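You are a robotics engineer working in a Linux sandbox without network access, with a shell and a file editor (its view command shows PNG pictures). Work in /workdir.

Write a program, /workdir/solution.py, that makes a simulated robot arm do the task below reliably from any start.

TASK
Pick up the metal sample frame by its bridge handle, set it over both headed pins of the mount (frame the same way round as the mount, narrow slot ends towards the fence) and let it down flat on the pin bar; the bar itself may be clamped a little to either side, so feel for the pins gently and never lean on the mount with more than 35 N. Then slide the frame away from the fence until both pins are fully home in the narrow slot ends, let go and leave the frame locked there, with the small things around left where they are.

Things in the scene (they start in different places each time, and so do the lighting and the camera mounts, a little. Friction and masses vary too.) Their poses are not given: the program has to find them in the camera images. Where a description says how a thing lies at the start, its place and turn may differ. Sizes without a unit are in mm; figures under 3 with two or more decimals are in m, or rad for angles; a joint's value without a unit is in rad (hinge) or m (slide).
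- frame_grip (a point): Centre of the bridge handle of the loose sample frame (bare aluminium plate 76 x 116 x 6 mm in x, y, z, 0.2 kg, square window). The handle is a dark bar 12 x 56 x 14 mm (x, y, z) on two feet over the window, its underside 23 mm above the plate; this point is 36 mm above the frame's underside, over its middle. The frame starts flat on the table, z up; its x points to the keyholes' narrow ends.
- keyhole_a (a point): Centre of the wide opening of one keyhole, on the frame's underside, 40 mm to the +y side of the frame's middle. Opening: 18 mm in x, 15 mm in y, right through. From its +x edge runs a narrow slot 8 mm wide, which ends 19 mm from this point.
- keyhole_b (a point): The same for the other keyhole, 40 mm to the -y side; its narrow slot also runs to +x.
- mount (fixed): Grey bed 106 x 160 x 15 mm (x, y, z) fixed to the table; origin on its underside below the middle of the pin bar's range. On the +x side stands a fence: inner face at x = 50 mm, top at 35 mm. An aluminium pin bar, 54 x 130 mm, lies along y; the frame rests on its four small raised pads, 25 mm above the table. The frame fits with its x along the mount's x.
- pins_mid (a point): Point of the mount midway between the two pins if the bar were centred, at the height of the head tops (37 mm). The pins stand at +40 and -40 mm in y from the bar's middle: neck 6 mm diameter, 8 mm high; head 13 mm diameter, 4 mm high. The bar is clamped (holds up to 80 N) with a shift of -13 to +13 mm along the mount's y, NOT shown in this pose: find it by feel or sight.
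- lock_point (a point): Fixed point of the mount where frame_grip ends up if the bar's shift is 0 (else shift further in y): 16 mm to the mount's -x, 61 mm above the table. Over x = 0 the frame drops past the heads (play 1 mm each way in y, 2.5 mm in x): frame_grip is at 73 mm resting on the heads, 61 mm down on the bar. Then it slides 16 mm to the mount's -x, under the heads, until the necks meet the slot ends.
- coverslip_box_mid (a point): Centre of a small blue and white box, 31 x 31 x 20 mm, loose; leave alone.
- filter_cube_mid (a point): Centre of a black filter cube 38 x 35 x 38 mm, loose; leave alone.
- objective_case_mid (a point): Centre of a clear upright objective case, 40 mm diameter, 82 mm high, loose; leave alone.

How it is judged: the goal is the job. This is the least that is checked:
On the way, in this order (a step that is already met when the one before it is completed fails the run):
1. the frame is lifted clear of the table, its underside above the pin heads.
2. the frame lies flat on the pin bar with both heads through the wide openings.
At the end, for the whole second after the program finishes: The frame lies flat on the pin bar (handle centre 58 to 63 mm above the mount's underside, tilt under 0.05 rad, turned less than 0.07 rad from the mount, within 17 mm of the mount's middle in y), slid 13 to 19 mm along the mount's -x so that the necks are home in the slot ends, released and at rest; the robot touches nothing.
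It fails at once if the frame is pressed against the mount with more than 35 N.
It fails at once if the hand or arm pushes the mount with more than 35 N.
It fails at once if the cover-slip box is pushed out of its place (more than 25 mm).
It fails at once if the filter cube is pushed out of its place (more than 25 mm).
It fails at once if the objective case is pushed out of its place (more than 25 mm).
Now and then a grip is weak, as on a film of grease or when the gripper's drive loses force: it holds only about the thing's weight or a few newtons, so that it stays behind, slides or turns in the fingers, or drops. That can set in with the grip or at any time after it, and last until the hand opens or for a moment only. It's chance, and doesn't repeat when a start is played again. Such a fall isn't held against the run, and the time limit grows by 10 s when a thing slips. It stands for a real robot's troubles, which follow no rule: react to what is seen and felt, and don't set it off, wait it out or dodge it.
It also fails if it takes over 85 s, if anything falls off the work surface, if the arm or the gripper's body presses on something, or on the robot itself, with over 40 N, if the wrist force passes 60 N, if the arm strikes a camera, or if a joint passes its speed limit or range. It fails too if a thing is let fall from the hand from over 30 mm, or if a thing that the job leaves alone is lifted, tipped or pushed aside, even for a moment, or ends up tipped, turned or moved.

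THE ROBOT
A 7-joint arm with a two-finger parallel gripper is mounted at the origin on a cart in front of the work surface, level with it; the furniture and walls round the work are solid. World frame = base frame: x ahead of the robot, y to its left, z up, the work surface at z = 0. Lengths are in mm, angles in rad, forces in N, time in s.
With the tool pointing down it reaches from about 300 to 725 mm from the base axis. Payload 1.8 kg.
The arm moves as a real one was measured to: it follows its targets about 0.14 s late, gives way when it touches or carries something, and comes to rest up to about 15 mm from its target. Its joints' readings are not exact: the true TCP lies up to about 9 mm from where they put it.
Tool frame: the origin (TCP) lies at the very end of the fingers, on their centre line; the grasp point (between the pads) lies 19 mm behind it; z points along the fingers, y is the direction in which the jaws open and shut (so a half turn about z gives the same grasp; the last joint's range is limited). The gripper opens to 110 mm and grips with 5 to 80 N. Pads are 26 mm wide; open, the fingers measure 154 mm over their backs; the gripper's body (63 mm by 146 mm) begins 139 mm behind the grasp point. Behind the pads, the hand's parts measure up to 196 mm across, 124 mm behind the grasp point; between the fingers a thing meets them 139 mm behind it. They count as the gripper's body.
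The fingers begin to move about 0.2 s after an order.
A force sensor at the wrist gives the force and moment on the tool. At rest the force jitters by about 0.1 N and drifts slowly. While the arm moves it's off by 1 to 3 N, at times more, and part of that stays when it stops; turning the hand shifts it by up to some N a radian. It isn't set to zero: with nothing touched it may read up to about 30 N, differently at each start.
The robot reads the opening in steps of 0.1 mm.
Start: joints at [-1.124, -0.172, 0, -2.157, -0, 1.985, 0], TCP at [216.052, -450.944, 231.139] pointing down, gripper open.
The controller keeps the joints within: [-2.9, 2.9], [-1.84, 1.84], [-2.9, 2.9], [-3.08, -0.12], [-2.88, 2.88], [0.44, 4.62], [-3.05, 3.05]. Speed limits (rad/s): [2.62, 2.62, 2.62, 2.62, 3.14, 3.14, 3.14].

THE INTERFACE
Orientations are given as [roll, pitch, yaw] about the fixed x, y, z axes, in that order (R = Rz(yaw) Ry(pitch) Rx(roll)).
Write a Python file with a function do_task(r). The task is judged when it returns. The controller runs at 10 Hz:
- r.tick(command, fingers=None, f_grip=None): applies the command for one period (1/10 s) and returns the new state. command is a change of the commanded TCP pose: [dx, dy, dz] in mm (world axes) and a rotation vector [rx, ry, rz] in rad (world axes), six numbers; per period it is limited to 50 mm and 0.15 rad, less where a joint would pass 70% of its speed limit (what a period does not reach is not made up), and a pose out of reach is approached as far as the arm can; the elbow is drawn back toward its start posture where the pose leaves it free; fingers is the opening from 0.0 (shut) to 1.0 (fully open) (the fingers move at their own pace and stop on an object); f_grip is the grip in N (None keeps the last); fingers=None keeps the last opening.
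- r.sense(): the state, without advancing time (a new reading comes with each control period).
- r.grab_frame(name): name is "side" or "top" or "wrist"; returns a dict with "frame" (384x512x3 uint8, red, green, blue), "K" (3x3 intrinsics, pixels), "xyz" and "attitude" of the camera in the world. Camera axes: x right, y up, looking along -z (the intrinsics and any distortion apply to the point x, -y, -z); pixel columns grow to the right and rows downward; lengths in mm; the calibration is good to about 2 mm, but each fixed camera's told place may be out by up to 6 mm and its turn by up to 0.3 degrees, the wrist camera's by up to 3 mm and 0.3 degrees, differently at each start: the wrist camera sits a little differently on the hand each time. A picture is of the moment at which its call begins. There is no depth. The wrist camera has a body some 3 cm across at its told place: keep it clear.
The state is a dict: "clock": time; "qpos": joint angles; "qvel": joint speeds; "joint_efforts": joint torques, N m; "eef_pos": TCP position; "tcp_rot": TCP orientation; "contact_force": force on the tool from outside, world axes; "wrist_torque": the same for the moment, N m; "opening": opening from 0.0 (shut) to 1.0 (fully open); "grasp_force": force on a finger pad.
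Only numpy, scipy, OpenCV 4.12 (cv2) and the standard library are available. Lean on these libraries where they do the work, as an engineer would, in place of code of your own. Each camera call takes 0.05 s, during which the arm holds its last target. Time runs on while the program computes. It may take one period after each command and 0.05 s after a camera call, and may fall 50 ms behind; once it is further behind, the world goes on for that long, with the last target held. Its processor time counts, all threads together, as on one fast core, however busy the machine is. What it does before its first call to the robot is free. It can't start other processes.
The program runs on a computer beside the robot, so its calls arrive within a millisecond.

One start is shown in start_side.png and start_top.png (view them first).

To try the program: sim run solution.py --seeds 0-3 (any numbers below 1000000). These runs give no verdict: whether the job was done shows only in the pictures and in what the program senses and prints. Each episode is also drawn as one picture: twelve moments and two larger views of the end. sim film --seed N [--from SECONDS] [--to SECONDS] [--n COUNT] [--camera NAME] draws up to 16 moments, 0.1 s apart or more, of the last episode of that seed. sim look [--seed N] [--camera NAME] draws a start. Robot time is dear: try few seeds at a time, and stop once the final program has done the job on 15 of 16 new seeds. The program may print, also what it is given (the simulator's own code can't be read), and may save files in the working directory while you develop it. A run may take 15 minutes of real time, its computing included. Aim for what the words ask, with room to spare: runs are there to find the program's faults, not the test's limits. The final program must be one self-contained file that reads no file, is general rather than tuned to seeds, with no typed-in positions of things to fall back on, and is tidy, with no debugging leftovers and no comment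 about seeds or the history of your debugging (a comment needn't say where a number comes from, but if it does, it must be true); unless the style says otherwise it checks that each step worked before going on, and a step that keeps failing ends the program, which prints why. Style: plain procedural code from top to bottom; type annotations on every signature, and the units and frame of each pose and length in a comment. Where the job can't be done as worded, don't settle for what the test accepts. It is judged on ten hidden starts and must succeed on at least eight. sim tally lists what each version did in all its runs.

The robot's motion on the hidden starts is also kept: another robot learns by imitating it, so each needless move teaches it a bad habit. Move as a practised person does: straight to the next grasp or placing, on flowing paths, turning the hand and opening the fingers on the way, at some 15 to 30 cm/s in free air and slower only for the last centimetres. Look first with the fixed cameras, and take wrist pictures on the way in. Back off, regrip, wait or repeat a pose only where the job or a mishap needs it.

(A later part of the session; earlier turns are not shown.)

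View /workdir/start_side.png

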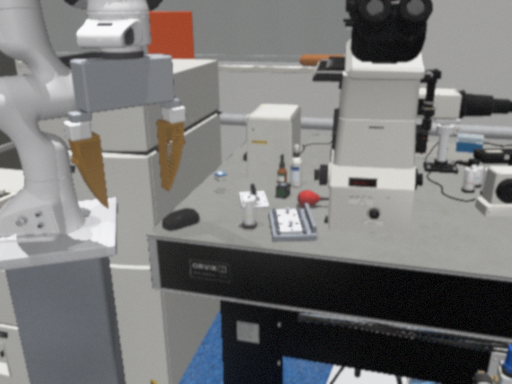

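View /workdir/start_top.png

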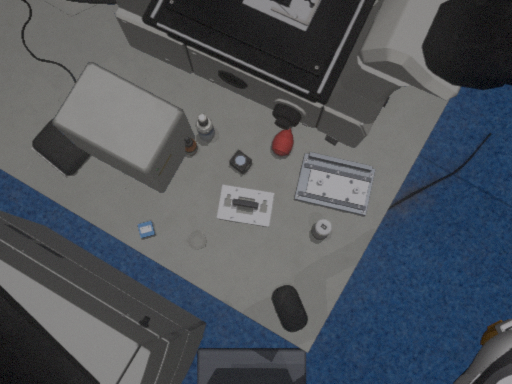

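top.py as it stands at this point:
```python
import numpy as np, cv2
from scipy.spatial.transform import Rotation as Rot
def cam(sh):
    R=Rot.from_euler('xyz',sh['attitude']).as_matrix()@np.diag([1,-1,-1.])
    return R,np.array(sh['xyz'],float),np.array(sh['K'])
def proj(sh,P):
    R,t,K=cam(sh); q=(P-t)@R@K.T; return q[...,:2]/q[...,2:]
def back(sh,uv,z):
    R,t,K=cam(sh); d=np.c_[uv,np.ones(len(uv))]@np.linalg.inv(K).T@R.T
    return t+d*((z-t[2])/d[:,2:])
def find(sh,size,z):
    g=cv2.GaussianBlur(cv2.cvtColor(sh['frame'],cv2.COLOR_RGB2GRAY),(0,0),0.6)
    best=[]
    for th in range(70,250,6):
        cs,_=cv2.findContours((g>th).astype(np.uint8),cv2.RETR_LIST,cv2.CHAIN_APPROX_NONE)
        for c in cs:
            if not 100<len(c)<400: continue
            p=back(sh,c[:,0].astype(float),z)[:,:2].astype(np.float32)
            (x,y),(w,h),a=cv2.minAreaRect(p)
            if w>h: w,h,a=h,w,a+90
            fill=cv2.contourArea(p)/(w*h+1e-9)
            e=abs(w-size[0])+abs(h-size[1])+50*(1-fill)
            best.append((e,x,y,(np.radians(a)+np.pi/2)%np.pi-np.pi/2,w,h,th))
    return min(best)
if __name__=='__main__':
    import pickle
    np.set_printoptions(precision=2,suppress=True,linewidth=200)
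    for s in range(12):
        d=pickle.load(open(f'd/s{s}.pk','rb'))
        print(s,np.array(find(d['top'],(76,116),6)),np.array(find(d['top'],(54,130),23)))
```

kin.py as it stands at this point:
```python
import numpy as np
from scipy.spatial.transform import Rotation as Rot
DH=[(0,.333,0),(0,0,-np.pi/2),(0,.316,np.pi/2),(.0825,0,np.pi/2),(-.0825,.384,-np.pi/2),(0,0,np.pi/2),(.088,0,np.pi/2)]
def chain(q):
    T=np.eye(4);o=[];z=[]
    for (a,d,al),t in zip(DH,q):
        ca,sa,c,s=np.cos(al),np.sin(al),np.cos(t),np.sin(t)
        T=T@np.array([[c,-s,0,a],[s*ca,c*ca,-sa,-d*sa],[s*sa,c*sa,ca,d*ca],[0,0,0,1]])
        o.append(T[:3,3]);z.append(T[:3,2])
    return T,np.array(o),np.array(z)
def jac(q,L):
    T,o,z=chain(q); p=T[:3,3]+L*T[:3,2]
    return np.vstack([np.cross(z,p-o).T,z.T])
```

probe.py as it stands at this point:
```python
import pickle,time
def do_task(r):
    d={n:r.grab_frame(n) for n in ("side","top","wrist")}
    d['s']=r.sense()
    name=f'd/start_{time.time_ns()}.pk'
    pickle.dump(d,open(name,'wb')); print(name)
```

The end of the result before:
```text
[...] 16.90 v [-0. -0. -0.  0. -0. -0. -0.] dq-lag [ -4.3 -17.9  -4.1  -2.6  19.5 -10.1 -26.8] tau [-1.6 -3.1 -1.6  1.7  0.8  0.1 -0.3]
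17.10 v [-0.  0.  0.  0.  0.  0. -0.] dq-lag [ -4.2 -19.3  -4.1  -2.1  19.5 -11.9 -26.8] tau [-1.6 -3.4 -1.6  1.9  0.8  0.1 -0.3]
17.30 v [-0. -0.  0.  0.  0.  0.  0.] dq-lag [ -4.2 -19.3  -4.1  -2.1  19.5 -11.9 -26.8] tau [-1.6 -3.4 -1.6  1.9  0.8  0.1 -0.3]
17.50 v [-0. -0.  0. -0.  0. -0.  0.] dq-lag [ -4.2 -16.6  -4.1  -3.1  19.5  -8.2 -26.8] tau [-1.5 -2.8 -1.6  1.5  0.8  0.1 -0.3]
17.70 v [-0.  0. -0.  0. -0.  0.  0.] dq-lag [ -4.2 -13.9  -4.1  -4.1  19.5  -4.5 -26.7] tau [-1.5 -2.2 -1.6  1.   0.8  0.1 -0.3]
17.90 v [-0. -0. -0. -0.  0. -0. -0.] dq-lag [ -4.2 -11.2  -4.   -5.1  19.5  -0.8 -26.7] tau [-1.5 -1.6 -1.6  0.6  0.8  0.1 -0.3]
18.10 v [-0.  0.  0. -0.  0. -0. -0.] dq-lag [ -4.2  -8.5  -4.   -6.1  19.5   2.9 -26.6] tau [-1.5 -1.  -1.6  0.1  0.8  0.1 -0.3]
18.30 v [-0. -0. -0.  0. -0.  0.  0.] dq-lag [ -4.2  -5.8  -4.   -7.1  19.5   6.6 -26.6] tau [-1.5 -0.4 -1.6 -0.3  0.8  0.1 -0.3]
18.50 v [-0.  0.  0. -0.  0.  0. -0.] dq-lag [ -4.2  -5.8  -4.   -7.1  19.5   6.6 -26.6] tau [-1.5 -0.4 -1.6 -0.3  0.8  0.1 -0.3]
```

```bash
cd /workdir; cat > geo.py <<'E'
import pickle
from top import *
from scipy.optimize import least_squares
np.set_printoptions(precision=2,suppress=True,linewidth=200)
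L,P,f,b=pickle.load(open('d/ex.pk','rb'))
def pose(x,y,z,yaw):
    T=np.eye(4);T[:3,:3]=Rot.from_euler('z',yaw).as_matrix();T[:3,3]=x,y,z;return T
def rect(sh,T,z,ext=(70,90),s=6):
    X,Y=np.meshgrid(np.arange(ext[0],-ext[0],-1/s),np.arange(-ext[1],ext[1],1/s))
    Pw=np.stack([X,Y,X*0+z],-1)@T[:3,:3].T+T[:3,3]
    uv=proj(sh,Pw).astype(np.float32)
    im=cv2.remap(sh['frame'][:,:,::-1].copy(),uv[...,0],uv[...,1],cv2.INTER_CUBIC)
    im=(255*(im/255.)**.7).astype(np.uint8)
    for x in range(-ext[0],ext[0],10):
        cv2.putText(im,str(x),((ext[0]-x)*s-8,12),0,.4,(0,255,255))
        for y in range(-ext[1],ext[1],10): cv2.circle(im,((ext[0]-x)*s,(y+ext[1])*s),1,(0,0,255),-1)
    for y in range(-ext[1],ext[1],10): cv2.putText(im,str(y),(0,(y+ext[1])*s+4),0,.4,(0,255,255))
    return im
def fitpts(sh,Pm,uv,x0):
    r=least_squares(lambda x:(proj(sh,Pm@pose(*x)[:3,:3].T+x[:3])-uv).ravel(),x0); print(r.x,r.fun); return pose(*r.x)
c=lambda a:(np.array(a,float)-.5)/2
if __name__=='__main__':
  Tf=fitpts(P[4][1],np.array([[38,-58,6],[-38,-58,6],[-38,58,6.]]),c([[1469-1024,252],[1706-1024,252],[1693-1024,587]]),[f[1],f[2],0,f[3]])
  Tb=fitpts(P[6][1],np.array([[0,-40,37],[0,40,37.]]),c([[1579-1024,1076-768],[1579-1024,1329-768]]),[b[1],b[2],0,b[3]])
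  cv2.imwrite('a.png',np.hstack([rect(P[4][1],Tf,6),rect(P[6][1],Tb,24)]))
E
python3 geo.py; for s in 20 21; do sim look --seed $s --camera top; done
```

View /workdir/a.png

```text
[576.7   69.4    5.33  -0.34] [-0.06  0.16  0.16 -0.11 -0.11 -0.05]
[ 476.62 -117.97    4.43    0.22] [ 0. -0.  0.  0.]
picture: /workdir/pics/look_1.png
picture: /workdir/pics/look_2.png
```

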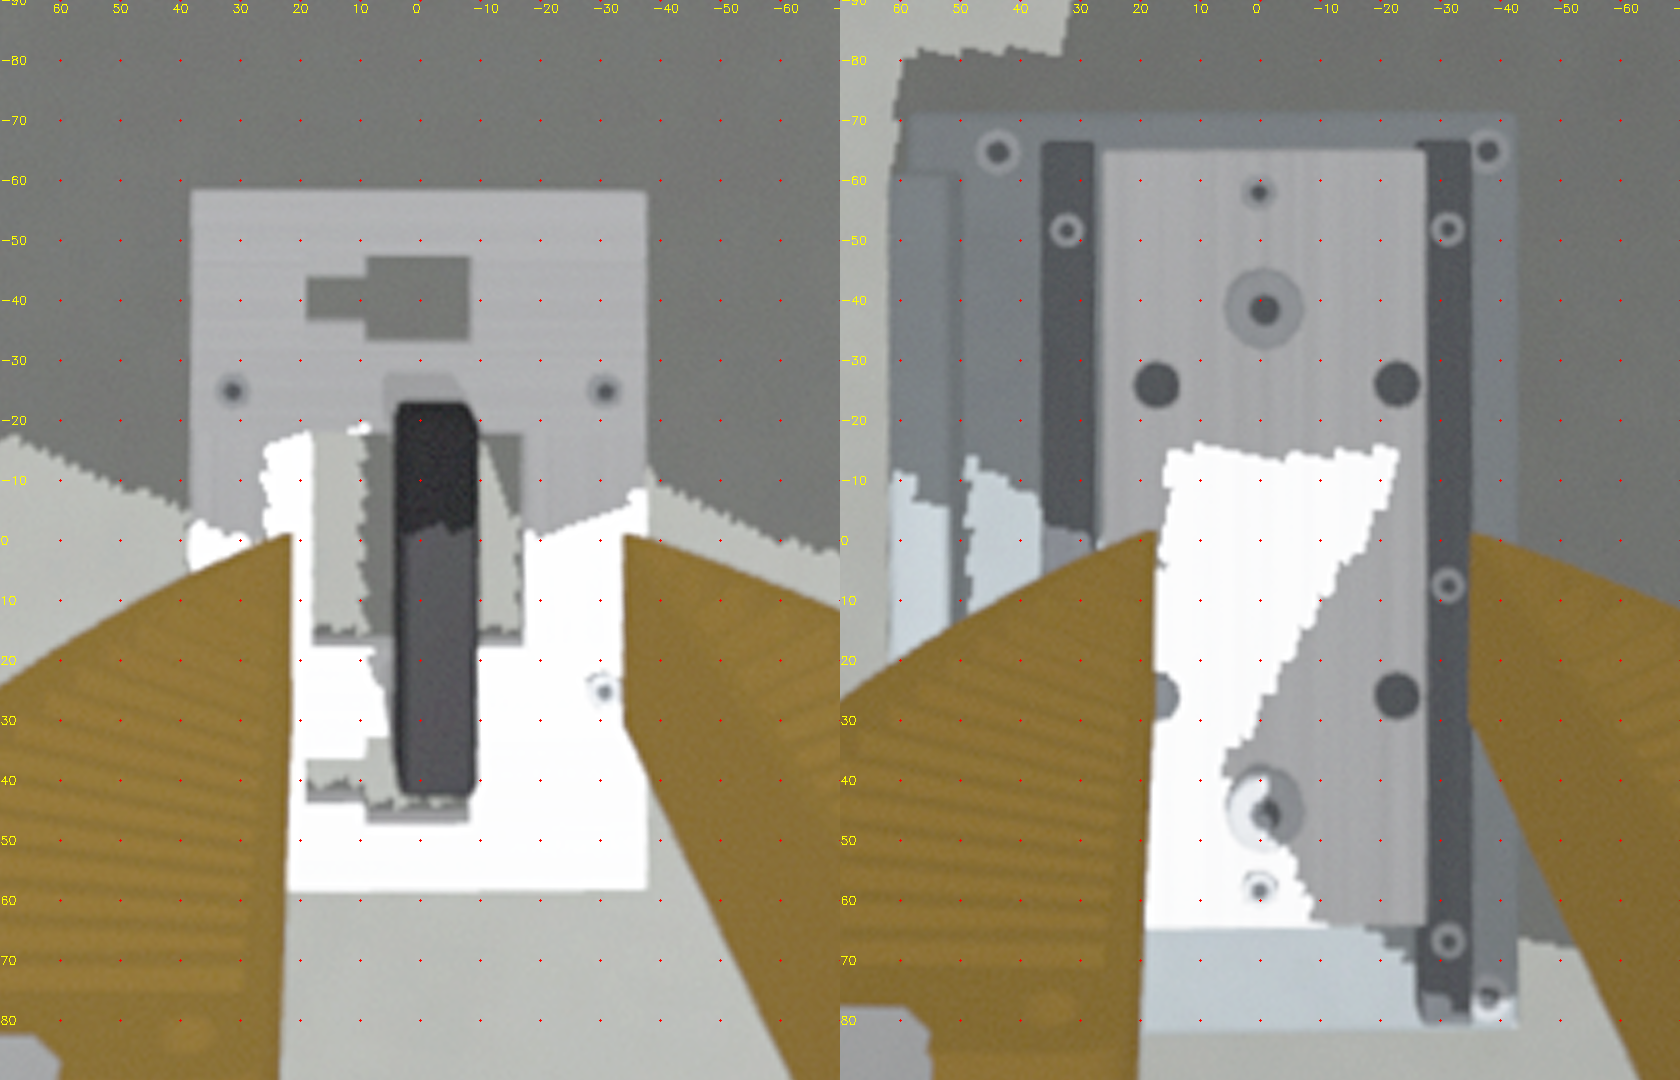

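```bash
cd /workdir; cat > armsim.py <<'E'
from kin import *
m=np.array([4.97,.647,3.229,3.588,1.226,1.667,.736+1.3])
com=np.array([(0.0039,0.002,-0.0476),(-0.003,-0.0287,0.0035),(0.0275,0.039,-0.0665),(-0.053,0.104,0.027),(-0.012,0.041,-0.038),(0.06,-0.014,-0.0105),(0.005,0,0.14)])
In=np.array([.01,.02,.025,.025,.025,.004,.008])
Q0=np.array([-1.124,-0.172,0,-2.157,0,1.985,0]);LT=.3483
def mass(q):
    T=np.eye(4);o=[];z=[];M=np.zeros((7,7))
    for i,((a,d,al),t) in enumerate(zip(DH,q)):
        ca,sa,c,s=np.cos(al),np.sin(al),np.cos(t),np.sin(t)
        T=T@np.array([[c,-s,0,a],[s*ca,c*ca,-sa,-d*sa],[s*sa,c*sa,ca,d*ca],[0,0,0,1]])
        o.append(T[:3,3]);z.append(T[:3,2]);p=T[:3,3]+T[:3,:3]@com[i]
        Jv=np.cross(z,p-np.array(o)).T;Jw=np.array(z).T
        M[:i+1,:i+1]+=m[i]*Jv.T@Jv+In[i]*Jw.T@Jw
    return M
def fk(q):
    T,_,_=chain(q);return (T[:3,3]+LT*T[:3,2])*1000,T[:3,:3]
Kq=np.diag([40,30,50,25,35,25,10.]);Kx=np.diag([750,750,750,15,15,15.]);Dq=np.diag([4,6,5,5,3,2,1.]);Dx=np.diag([37,37,37,2,2,2.])
P0=np.r_[.8,2,.8,2,.8,.4,.35, 0,-1,0,.5,0,0,0, .1,1,1,.05,.5]
class Sim:
    def __init__(s,p,q=Q0):
        s.p=p;s.q=q.copy();s.v=np.zeros(7);s.qd=q.copy();s.x,s.R=fk(q);s.t=0.;s.ext=lambda x,v:np.zeros(3)
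    def run(s,T,qa,qb):
        p=s.p;M=mass(s.q)+abs(p[14])*np.eye(7);J=jac(s.q,.107);Jt=jac(s.q,LT)[:3]
        K=(J.T@Kx@J+Kq)*p[15];D=(J.T@Dx@J+Dq)*p[16];h=.0125;n=round(T/h);A=M+h*D+h*h*K
        for k in range(n):
            qd=qa+(qb-qa)*min(1,(k+1)/n/max(p[18],1e-3))
            b=M@s.v+h*(K@(qd-s.q)+p[7:14]+Jt.T@s.ext(s.q,s.v));v=s.v.copy()
            for it in range(8):
                for i in range(7):
                    r=b[i]-A[i]@v+A[i,i]*v[i];v[i]=np.sign(r)*max(abs(r)-h*abs(p[i]),0)/A[i,i]
            s.v=v;s.q=s.q+h*v
        s.t+=T
    def tick(s,c,*a):
        c=np.array(c,float);s.x=s.x+c[:3];s.R=Rot.from_rotvec(c[3:]).as_matrix()@s.R;qa=s.qd.copy()
        J=jac(s.qd,LT);s.qd=s.qd+s.p[17]*(np.eye(7)-np.linalg.pinv(J)@J)@(Q0-s.qd)
        for _ in range(2):
            x,R=fk(s.qd);s.qd=s.qd+np.linalg.pinv(jac(s.qd,LT))@np.r_[(s.x-x)/1000,Rot.from_matrix(s.R@R.T).as_rotvec()]
        s.run(.1,qa,s.qd);return s.sense()
    def hold(s): s.run(.05,s.qd,s.qd)
    def sense(s):
        x,R=fk(s.q);return dict(clock=s.t,qpos=s.q.copy(),qvel=s.v.copy(),eef_pos=x,tcp_rot=Rot.from_matrix(R).as_euler('xyz'))
def res(p):
    S=Sim(p);c0=np.r_[L[0][1]['eef_pos'],-1.124];E=[]
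    for c,s in L:
        while s['clock']-S.t>.12:S.hold()
        d=c-c0;c0=c;o=S.tick([*d[:3],0,0,d[3]])
        E.append(np.r_[o['eef_pos']-s['eef_pos'],200*(Rot.from_euler('xyz',o['tcp_rot'])*Rot.from_euler('xyz',s['tcp_rot']).inv()).as_rotvec(),20*(o['qpos']-s['qpos'])[2]])
    return np.array(E).ravel()
if __name__=='__main__':
    import pickle;from scipy.optimize import least_squares;from multiprocessing import Pool
    np.set_printoptions(precision=2,suppress=True,linewidth=200)
    L=pickle.load(open('d/ex.pk','rb'))[0]
    pool=Pool(4)
    def jf(p):
        h=np.full(len(p),.02);h[17]=.002;R=pool.map(res,[p]+list(p+np.diag(h)));return ((np.array(R[1:])-R[0])/h[:,None]).T
    r=least_squares(res,P0,jf,max_nfev=25,loss='soft_l1',x_scale=np.r_[np.ones(14),.1,.2,.2,.03,.3]);print(r.x,r.fun.reshape(-1,7).std(0));np.save('d/p.npy',r.x)
E
OMP_NUM_THREADS=1 OPENBLAS_NUM_THREADS=1 timeout 1500 python3 armsim.py
for s in 22 23 24 25 26 27 28 29 30 31; do sim look --seed $s --camera top >/dev/null; done
python3 -c "
import cv2,numpy as np
ims=[cv2.imread(f'pics/look_{i}.png') for i in range(1,13)];print(ims[0].shape)
ims=[cv2.resize(i,(512,384)) for i in ims]
cv2.imwrite('m.png',np.vstack([np.hstack(ims[i:i+4]) for i in (0,4,8)]))"
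```

View /workdir/m.png

```text
[ 3.35  2.03  4.62  1.19  0.88  0.29 -0.18  3.64  1.63 -2.96 -0.59 -1.01 -0.05  0.23  0.    0.85  1.01  0.07  2.33] [1.32 1.99 1.1  2.38 0.96 1.26 2.2 ]
(384, 512, 3)
```

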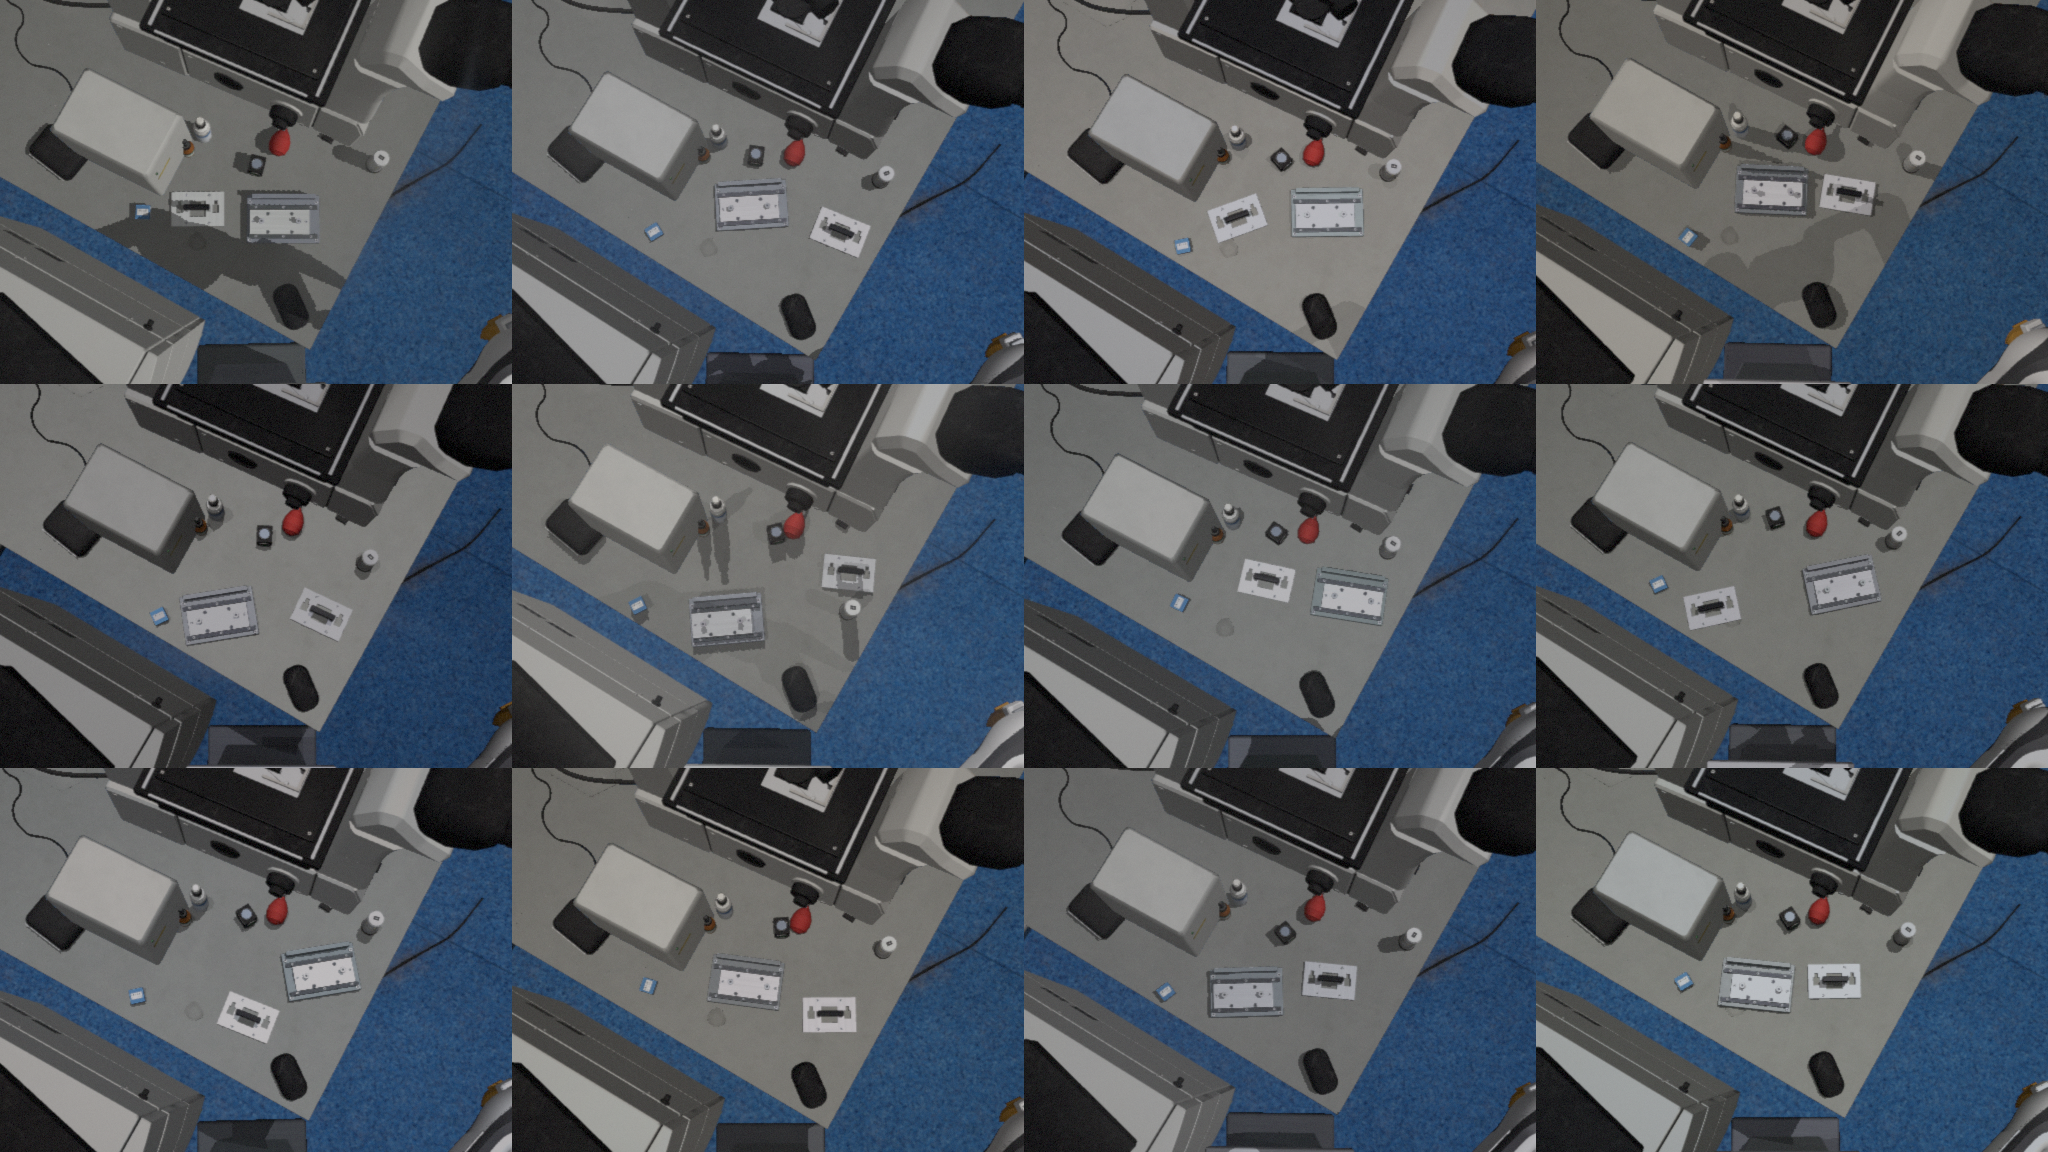

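```bash
cd /workdir; sed -i 's/@(Q0-s.qd)/@((Q0-s.qd)*np.eye(7)[2])/; s/^P0=.*/P0=np.r_[1.1,2.5,1.1,2,.8,.4,.35, 0,0,0,0,0,0,0, .1,1,1,.08,.8]/; s/max_nfev=25,/max_nfev=25,bounds=(np.r_[np.zeros(7),-2*np.ones(7),0,.5,.3,0,.1],np.r_[5*np.ones(7),2*np.ones(7),1,2,3,.3,1]),/' armsim.py; OMP_NUM_THREADS=1 OPENBLAS_NUM_THREADS=1 timeout 1500 python3 armsim.py
```

```bash
cd /workdir; cat > grab.sh <<'E'
sim run probe.py --seeds $1 > log.txt; python3 - <<'F'
import re,os
for s,f in re.findall(r'seed (\d+):.*?(d/start_\d+\.pk)',open('log.txt').read(),re.S): os.rename(f,f'd/s{s}.pk')
F
E
for s in 20 23 25; do bash grab.sh $s; done; ls d
for s in $(seq 32 71); do sim look --seed $s --camera top >/dev/null; done
python3 -c "
import cv2,numpy as np
ims=[cv2.imread(f'pics/look_{i}.png')[110:310,130:410] for i in range(13,53)]
cv2.imwrite('m.png',np.vstack([np.hstack(ims[i:i+8]) for i in range(0,40,8)]))"
```

View /workdir/m.png

```text
[ 1.71  1.05  1.18  0.88  0.3   0.23  0.11 -0.5   0.8   0.82 -0.47 -0.11  0.03  0.05  0.03  0.5   0.86  0.11  1.  ] [1.19 0.94 0.85 0.66 1.37 2.12 0.3 ]
```

```text
ex.pk
p.npy
s0.pk
s1.pk
s10.pk
s11.pk
s2.pk
s20.pk
s23.pk
s25.pk
s3.pk
s4.pk
s5.pk
s6.pk
s7.pk
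s8.pk
s9.pk
```

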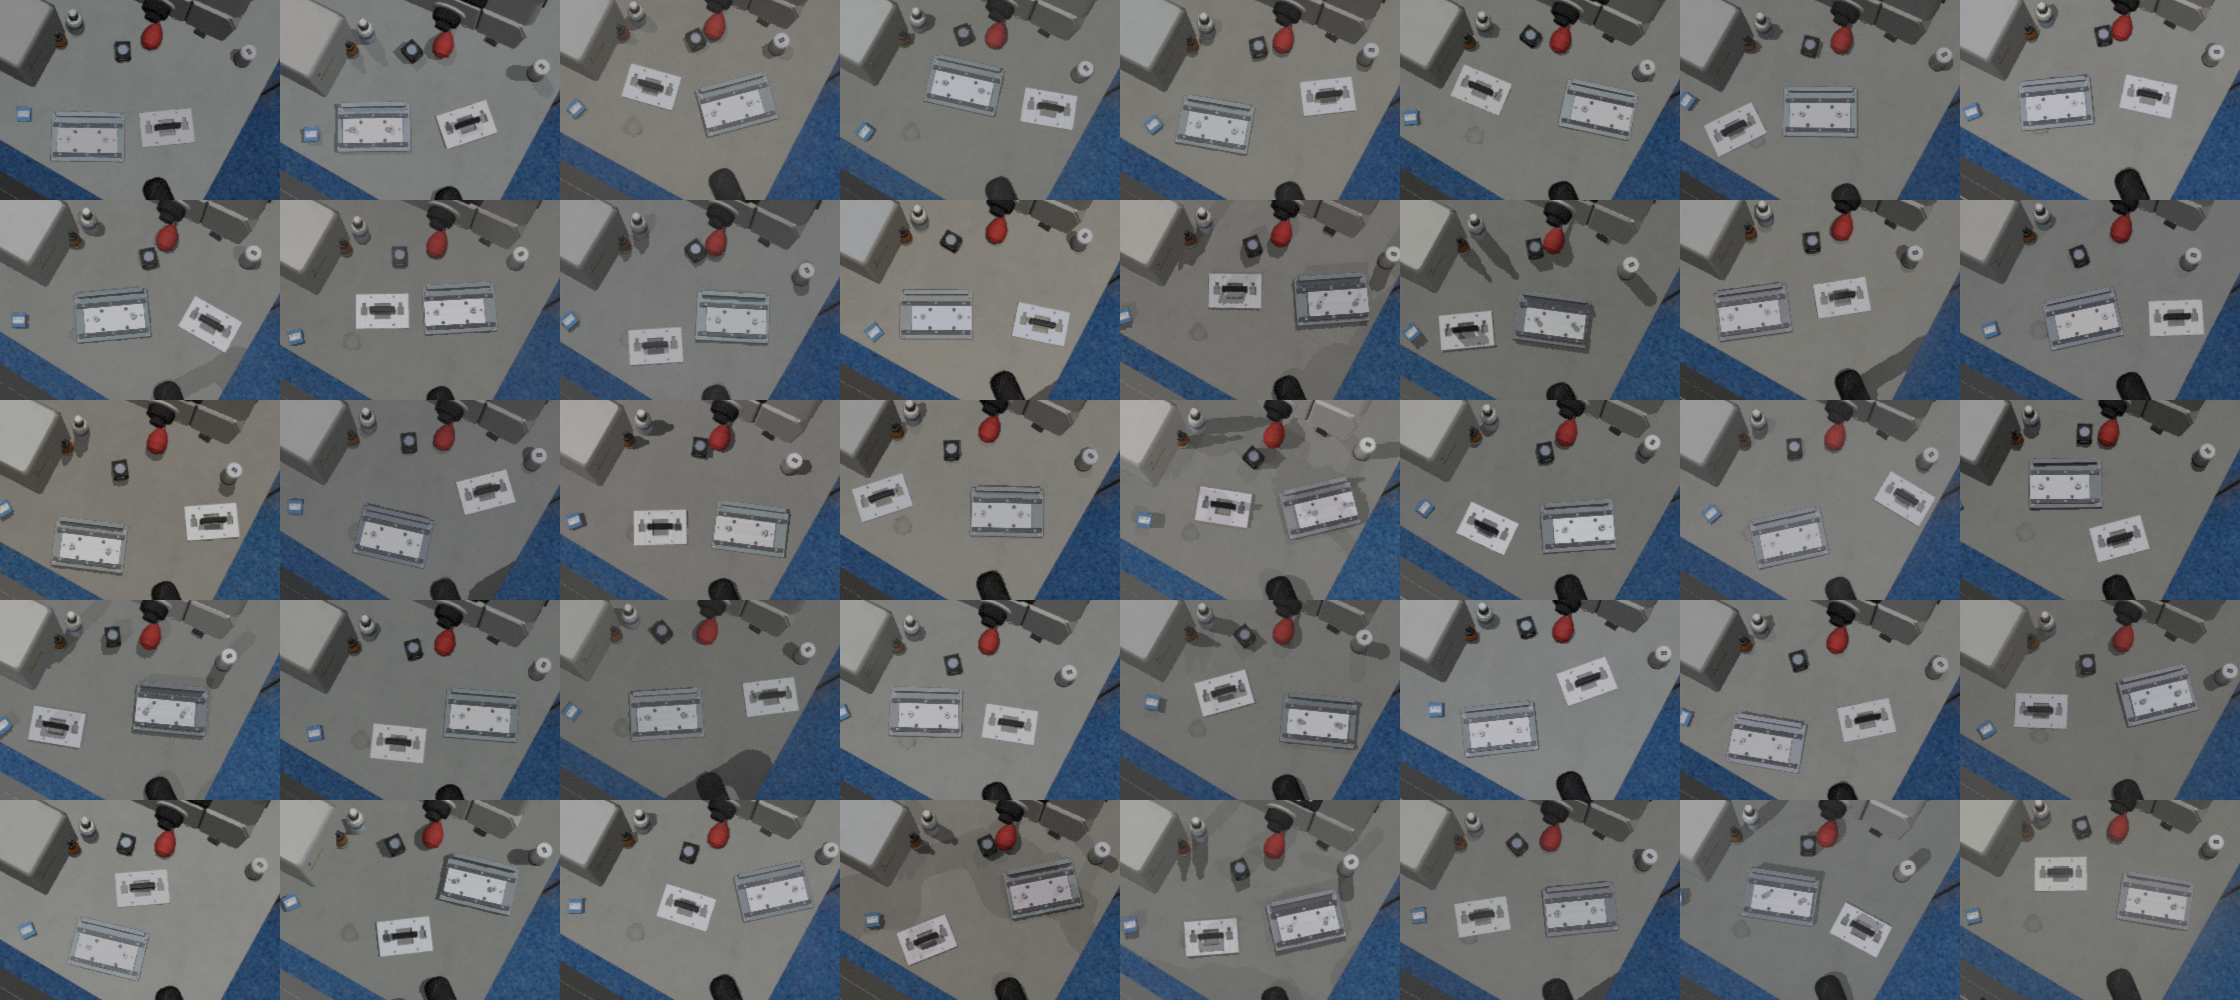

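```bash
cd /workdir; cat > tune.py <<'E'
from armsim import *
from multiprocessing import Pool
import itertools
np.set_printoptions(precision=2,suppress=True,linewidth=200)
p=np.load('d/p.npy')
def diff(a,b): return np.r_[a[0]-b[0],Rot.from_matrix(a[1]@b[1].T).as_rotvec()]
def add(a,d): return (a[0]+d[:3],Rot.from_rotvec(d[3:]).as_matrix()@a[1])
U=np.r_[1000,1000,1000,1,1,1.]
def sm(u): u=np.clip(u,0,1);return u*u*(3-2*u)
def trial(g,seed,show=False):
    kp,ki,fs,w0,Te,tau,lp=g
    rg=np.random.default_rng(seed);pp=p.copy();pp[:7]*=rg.uniform(.8,1.25,7)
    S=Sim(pp);s=S.sense();cmd=model=(s['eef_pos'],Rot.from_euler('xyz',s['tcp_rot']).as_matrix());I=np.zeros(6);off=np.zeros(6)
    sg=rg.choice([-1,1]);A=np.r_[rg.uniform(430,570),sg*rg.uniform(60,150),17,-1.57+rg.uniform(-.45,.45)];B=np.r_[rg.uniform(440,560),-sg*rg.uniform(30,150),42,-1.57+rg.uniform(-.25,.25)];O=np.r_[cmd[0],-1.124]
    def path(t):
        x=O+(A-O)*np.array([sm(t/2.8),sm(t/2.8),sm((t-1.7)/2.1),sm(t/2.8)])
        t-=4.7
        x=x+(B-A)*np.array([1,1,0,1])*sm((t-.4)/1.4)+np.array([0,0,1,0])*(70*sm(t/.8)-45*sm((t-1.5)/1.7))+np.array([1.5,1.5,0,0])*sm((t-1.9)/.1)
        return x[:3],Rot.from_euler('xyz',[np.pi,0,x[3]]).as_matrix()
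    E=[];dt=.1;k=0;jit=[]
    while S.t<8:
        k+=1;dt=.1
        if k%2==0 and (1.5<S.t<3.7 or S.t>4.7): dt=.15
        if S.t>4.8: S.ext=lambda q,v:np.array([0,0,-2.])
        meas=(s['eef_pos'],Rot.from_euler('xyz',s['tcp_rot']).as_matrix());e=diff(model,meas)
        if dt>.1: S.hold();model=add(model,diff(last,model)*(1-np.exp(-.05/tau)))
        tg=last=path(S.t+.1);v=diff(tg,model)*(1-np.exp(-.1/tau));model=add(model,v)
        J=jac(s['qpos'],LT);Jf=jac(s['qpos'],.107);w=np.linalg.pinv(J)@((v/.1+e/Te)/U)
        new=U*(J@np.linalg.solve(.5*(Jf.T@Kx@Jf+Kq),fs*p[:7]*np.tanh(w/w0)));jit.append(np.abs(lp*(new-off))[:3].max());off+=lp*(new-off)
        I+=ki*e;n=add(tg,off+I+kp*e);s=S.tick(diff(n,cmd));cmd=n
        d=diff((s['eef_pos'],Rot.from_euler('xyz',s['tcp_rot']).as_matrix()),model);E.append(np.r_[S.t,d[:3],d[3:]*100])
        if show: print(E[-1],off[:3],I[:3])
    E=np.array(E);a=E[(E[:,0]>3.6)&(E[:,0]<4.7),1:];b=E[(E[:,0]>7.0)&(E[:,0]<7.8),1:]
    return np.r_[np.abs(a).max(0),np.abs(b).max(0),np.mean(jit)]
def ev(g): return np.mean([trial(g,s) for s in range(5)],0)
if __name__=='__main__':
    G=list(itertools.product([.3,.8],[.15,.3],[0,.6,.9],[.02,.05],[.3],[.09,.13],[.7,1]))
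    R=Pool(4).map(ev,G);o=np.argsort([r[:3].sum()*.3+r[6]+2*r[7]+.5*r[9:12].sum() for r in R])
    for i in list(o[:14])+[j for j in o if G[j][2]==0][:2]: print(G[i],R[i])
E
OMP_NUM_THREADS=1 OPENBLAS_NUM_THREADS=1 python3 tune.py
```

```text
(0.8, 0.3, 0.9, 0.05, 0.3, 0.13, 1) [2.96 5.12 5.2  0.64 0.39 1.1  0.74 0.78 1.2  0.25 0.28 0.35 1.37]
(0.8, 0.15, 0.9, 0.05, 0.3, 0.13, 1) [1.86 4.42 5.37 0.94 0.47 1.12 1.06 1.   0.81 0.3  0.29 0.31 1.28]
(0.8, 0.3, 0.9, 0.05, 0.3, 0.13, 0.7) [3.24 4.69 5.39 0.61 0.45 1.04 0.87 1.08 1.25 0.25 0.27 0.33 1.17]
(0.8, 0.15, 0.6, 0.05, 0.3, 0.13, 1) [1.99 4.48 4.93 0.99 0.49 0.98 1.48 1.06 0.98 0.37 0.32 0.3  0.84]
(0.3, 0.3, 0.9, 0.05, 0.3, 0.13, 1) [2.22 4.1  4.22 0.66 0.35 0.63 1.   1.4  0.91 0.42 0.2  0.51 1.29]
(0.3, 0.3, 0.6, 0.05, 0.3, 0.13, 1) [2.46 3.85 4.24 0.67 0.42 0.59 1.07 1.38 0.96 0.43 0.21 0.55 0.84]
(0.8, 0.3, 0.6, 0.05, 0.3, 0.13, 1) [2.87 4.13 4.87 0.62 0.36 0.95 1.21 1.2  1.12 0.33 0.26 0.34 0.88]
(0.8, 0.15, 0.9, 0.05, 0.3, 0.13, 0.7) [2.19 4.25 5.52 0.93 0.42 1.08 1.05 1.27 0.82 0.31 0.31 0.33 1.12]
(0.3, 0.3, 0.6, 0.05, 0.3, 0.13, 0.7) [2.7  3.65 4.26 0.66 0.44 0.57 1.06 1.43 1.1  0.42 0.23 0.55 0.74]
(0.3, 0.3, 0.6, 0.02, 0.3, 0.13, 1) [2.71 3.91 4.52 0.59 0.52 0.63 1.03 1.42 1.18 0.32 0.19 0.52 1.11]
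(0.8, 0.3, 0.6, 0.05, 0.3, 0.13, 0.7) [3.23 4.06 5.06 0.6  0.37 0.92 1.34 1.12 1.05 0.32 0.27 0.33 0.76]
(0.8, 0.15, 0.6, 0.02, 0.3, 0.13, 1) [2.07 4.97 5.19 0.9  0.45 1.04 1.7  1.01 1.02 0.25 0.3  0.35 1.1 ]
(0.3, 0.3, 0.6, 0.02, 0.3, 0.13, 0.7) [2.87 3.61 4.51 0.59 0.59 0.61 1.03 1.51 1.19 0.32 0.22 0.58 0.94]
(0.3, 0.3, 0.9, 0.05, 0.3, 0.13, 0.7) [2.51 3.96 4.25 0.64 0.47 0.63 1.19 1.48 1.29 0.42 0.23 0.53 1.14]
(0.8, 0.3, 0, 0.02, 0.3, 0.13, 1) [4.07 3.97 5.01 0.66 0.47 0.68 2.41 2.07 1.41 0.39 0.24 0.39 0.  ]
(0.8, 0.3, 0, 0.05, 0.3, 0.13, 0.7) [4.07 3.97 5.01 0.66 0.47 0.68 2.41 2.07 1.41 0.39 0.24 0.39 0.  ]
```

```bash
cd /workdir; export OMP_NUM_THREADS=1 OPENBLAS_NUM_THREADS=1; python3 -c "
from tune import *
trial((.5,.2,.9,.05,.3,.13,1),0,True)"
```

```text
[ 0.1  -0.42 -1.03 -0.09  0.01  0.01  0.07] [-0.02  2.36  0.05] [0. 0. 0.]
[ 0.2  -1.02 -3.31 -1.06  0.17  0.17  0.16] [1.15 5.19 0.18] [0.08 0.21 0.02]
[ 0.3  -1.02 -5.44 -2.68  0.41  0.53  0.26] [2.86 5.9  0.18] [0.29 0.87 0.23]
[ 0.4  -0.41 -7.06 -3.59  0.48  0.93  0.43] [4.02 6.2  0.13] [0.49 1.96 0.77]
[ 0.5   0.68 -8.06 -3.21  0.42  1.02  0.53] [4.6  6.46 0.08] [0.58 3.37 1.48]
[ 0.6   1.58 -8.49 -1.93  0.22  0.86  0.59] [4.57 6.74 0.03] [0.44 4.98 2.13]
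[ 0.7   2.02 -7.76 -0.56  0.08  0.71  0.65] [4.17 7.29 0.  ] [0.12 6.68 2.51]
[ 0.8   1.87 -5.79  0.3   0.11  0.72  0.73] [ 3.59  7.93 -0.03] [-0.28  8.23  2.62]
[ 0.9   1.43 -3.52  0.5   0.16  0.8   0.8 ] [ 2.98  8.38 -0.12] [-0.65  9.39  2.56]
[ 1.    0.86 -1.7   0.19  0.11  0.86  0.86] [ 2.27  8.77 -0.22] [-0.94 10.09  2.46]
[ 1.1   0.23 -0.51 -0.27 -0.04  0.86  0.89] [ 1.47  9.07 -0.34] [-1.11 10.43  2.42]
[ 1.2  -0.37  0.19 -0.6  -0.28  0.75  0.88] [ 0.69  9.14 -0.5 ] [-1.16 10.53  2.48]
[ 1.3  -0.88  0.57 -0.71 -0.6   0.53  0.86] [-0.05  9.02 -0.68] [-1.08 10.49  2.6 ]
[ 1.4  -1.31  0.79 -0.59 -0.96  0.2   0.82] [-0.64  8.77 -0.62] [-0.91 10.38  2.74]
[ 1.5  -1.65  0.76 -0.18 -1.29 -0.2   0.75] [1.02 8.63 2.67] [-0.65 10.22  2.86]
[ 1.65 -4.58 -1.49 -0.3  -1.65 -0.6   0.53] [4.   9.31 1.21] [-0.32 10.07  2.89]
[ 1.75 -5.93 -2.86  0.61 -1.54 -1.    0.3 ] [ 5.46 10.49 -0.78] [ 0.6  10.37  2.95]
[ 1.9  -5.46 -1.28  3.79 -1.69 -1.34  0.36] [ 8.21  9.48 -1.31] [ 1.79 10.94  2.83]
[ 2.   -3.23 -0.84  5.84 -1.81 -2.04  0.32] [ 7.98 10.   -1.5 ] [ 2.88 11.19  2.07]
[ 2.15 -1.31  3.38  6.68 -0.71 -2.46  0.03] [ 7.3   7.65 -1.41] [ 3.52 11.36  0.9 ]
[ 2.25 -1.85  0.23  7.34 -0.83 -2.17 -0.37] [ 7.2  -2.47 -1.13] [ 3.79 10.69 -0.43]
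[ 2.4  -1.52 -5.84  7.4  -1.27 -1.29 -0.89] [ 7.51 -2.06 -1.27] [ 4.16 10.64 -1.9 ]
[ 2.5   0.2  -6.05  7.72 -0.78 -1.18 -0.98] [ 7.2   1.14 -1.55] [ 4.46 11.81 -3.38]
[ 2.65  1.52  2.95  4.93  0.8  -0.59 -0.72] [ 6.22  3.74 -2.32] [ 4.42 13.02 -4.93]
[ 2.75  1.19  9.24  2.84  1.4  -0.32 -0.52] [ 3.4   4.37 -4.98] [ 4.12 12.43 -5.91]
[ 2.9  -0.12 15.51 -0.9   1.94  0.7  -0.47] [ 2.72  2.41 -5.63] [ 3.88 10.58 -6.48]
[ 3.    0.14 11.68 -2.03  1.91  1.05 -0.74] [ 3.22 -0.18 -5.54] [ 3.9   7.48 -6.3 ]
[ 3.15  0.57  1.69 -4.16  1.73  1.43 -1.2 ] [ 3.11  0.07 -5.62] [ 3.87  5.14 -5.9 ]
[ 3.25  0.78 -1.05 -4.08  1.49  1.26 -1.22] [ 2.77  0.97 -5.64] [ 3.76  4.8  -5.06]
[ 3.4  -0.66  3.63 -4.43  1.28  1.02 -0.8 ] [ 2.76  0.82 -5.6 ] [ 3.6   5.01 -4.25]
[ 3.5  -1.37  6.76 -3.83  1.1   0.75 -0.52] [ 3.06  0.27 -5.49] [ 3.74  4.29 -3.36]
[ 3.65 -1.1   6.52 -4.42  0.96  0.59 -0.39] [ 3.49 -0.22 -5.29] [ 4.01  2.94 -2.6 ]
[ 3.75  0.27  3.53 -4.85  0.91  0.5  -0.65] [ 3.66 -0.67 -4.61] [ 4.23  1.63 -1.71]
[ 3.85  1.25  0.41 -5.54  0.75  0.5  -1.12] [ 1.13 -1.89 -1.12] [ 4.18  0.93 -0.74]
[ 3.95  1.29 -0.97 -5.25  0.39  0.51 -1.06] [-2.05 -2.15  2.02] [3.93 0.84 0.36]
[ 4.05  0.93  0.03 -4.82  0.08  0.44 -0.58] [-3.1  -1.42  2.76] [3.67 1.04 1.41]
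[ 4.15  0.87  1.81 -3.71  0.03  0.3  -0.2 ] [-3.4  -1.36  2.96] [3.48 1.03 2.38]
[ 4.25  1.37  2.44 -2.28  0.13  0.13 -0.03] [-3.17 -1.79  2.76] [3.31 0.67 3.12]
[ 4.35  2.2   1.26 -1.25  0.14 -0.01 -0.03] [-2.77 -1.98  2.31] [3.04 0.18 3.58]
[ 4.45  2.71 -0.34 -1.01  0.03 -0.05 -0.1 ] [-2.6  -1.47  1.92] [ 2.6  -0.07  3.83]
[ 4.55  2.44 -0.76 -1.39 -0.06  0.03 -0.16] [-2.71 -0.78  1.83] [ 2.05 -0.    4.03]
[ 4.65  1.67  0.1  -1.8  -0.07  0.16 -0.14] [-2.78 -0.58  1.96] [1.57 0.15 4.31]
[ 4.75  1.06  1.12 -2.1  -0.03  0.2  -0.07] [-3.34 -1.02  2.61] [1.23 0.13 4.67]
[ 4.9   1.74  1.69 -5.12  0.22 -0.09 -0.01] [-5.67 -0.81  4.46] [ 1.02 -0.1   5.09]
[ 5.    1.83  0.76 -8.48  0.42 -0.08 -0.01] [-4.93 -0.12  4.62] [ 0.67 -0.44  6.11]
[  5.15   1.81  -1.29 -10.44   0.28  -0.19   0.02] [-4.17  0.31  4.72] [ 0.3  -0.59  7.81]
[ 5.25  2.96  0.25 -8.64 -0.09 -0.41  0.49] [-5.8  -2.19  4.15] [-0.06 -0.33  9.89]
[ 5.4   5.49  4.56 -0.01 -0.97 -0.73  1.74] [-6.2  -7.04  3.37] [-0.65 -0.38 11.62]
[ 5.5   7.14  4.09  5.37 -1.6  -0.58  2.32] [-6.1  -6.96  3.05] [-1.75 -1.29 11.63]
[ 5.65  5.95  0.83  7.85 -1.77 -0.08  2.81] [-2.02 -5.43  2.28] [-3.18 -2.11 10.55]
[ 5.75  2.02  0.35  4.3  -1.51  0.88  2.93] [-2.14 -5.09  2.16] [-4.37 -2.28  8.98]
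[ 5.9  -3.07  0.61 -1.91 -0.88  1.58  2.71] [-2.28 -4.88  2.16] [-4.77 -2.35  8.12]
[ 6.   -3.58  0.74 -3.29 -0.55  1.4   2.22] [-2.65 -5.62  2.24] [-4.16 -2.47  8.5 ]
[ 6.15 -3.2  -2.   -0.81 -0.04  0.53  1.05] [-3.4  -6.75  2.33] [-3.44 -2.62  9.16]
[ 6.25 -3.04 -2.98  1.52  0.2   0.03  0.25] [-4.07 -7.36  1.92] [-2.8  -2.22  9.32]
[ 6.4  -3.91 -5.34  3.4   0.37 -0.23 -0.96] [ 0.66 -8.5  -2.33] [-2.19 -1.62  9.02]
[ 6.5  -4.12 -5.33  4.    0.44 -0.26 -1.41] [ 2.76 -8.83 -3.36] [-1.41 -0.55  8.34]
[ 6.65 -3.56 -3.8   3.1   0.38 -0.15 -1.46] [ 4.4  -2.81 -3.73] [-0.59  0.51  7.54]
[ 6.75 -2.55 -1.55  2.09  0.27 -0.04 -1.25] [ 4.97 -0.43 -3.83] [0.12 1.27 6.92]
[ 6.9  -0.66  2.13  0.59  0.09  0.14 -0.74] [ 4.02 -0.22 -4.26] [0.63 1.58 6.5 ]
[ 7.   -0.18  2.55  0.21  0.01  0.17 -0.56] [ 3.02 -1.69 -4.34] [0.77 1.16 6.39]
[ 7.15 -0.42  2.49 -0.02 -0.08  0.18 -0.53] [ 2.76 -1.64 -4.49] [0.8  0.65 6.34]
[ 7.25 -0.69  2.34  0.25 -0.14  0.14 -0.55] [ 3.01 -1.59 -4.38] [0.89 0.15 6.35]
[ 7.4  -0.85  1.59  0.35 -0.23  0.12 -0.66] [ 3.29 -1.48 -4.37] [ 1.02 -0.32  6.3 ]
[ 7.5  -0.64  1.03  0.43 -0.24  0.09 -0.74] [ 3.58 -1.19 -4.24] [ 1.19 -0.64  6.23]
[ 7.65 -0.19  0.52 -0.19 -0.18  0.12 -0.72] [ 3.56 -1.   -4.12] [ 1.32 -0.84  6.14]
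[ 7.75 -0.04  0.35 -0.57 -0.15  0.14 -0.65] [ 3.01 -0.8  -3.56] [ 1.36 -0.95  6.18]
[ 7.9  -0.34  0.22 -1.   -0.15  0.21 -0.54] [ 1.85 -0.48 -2.06] [ 1.37 -1.02  6.29]
[ 8.   -0.57  0.11 -0.59 -0.14  0.23 -0.5 ] [ 0.69 -0.03 -0.57] [ 1.44 -1.06  6.49]
[ 8.15 -0.62 -0.05 -0.24 -0.13  0.23 -0.46] [ 0.35  0.16 -0.09] [ 1.55 -1.08  6.61]
```

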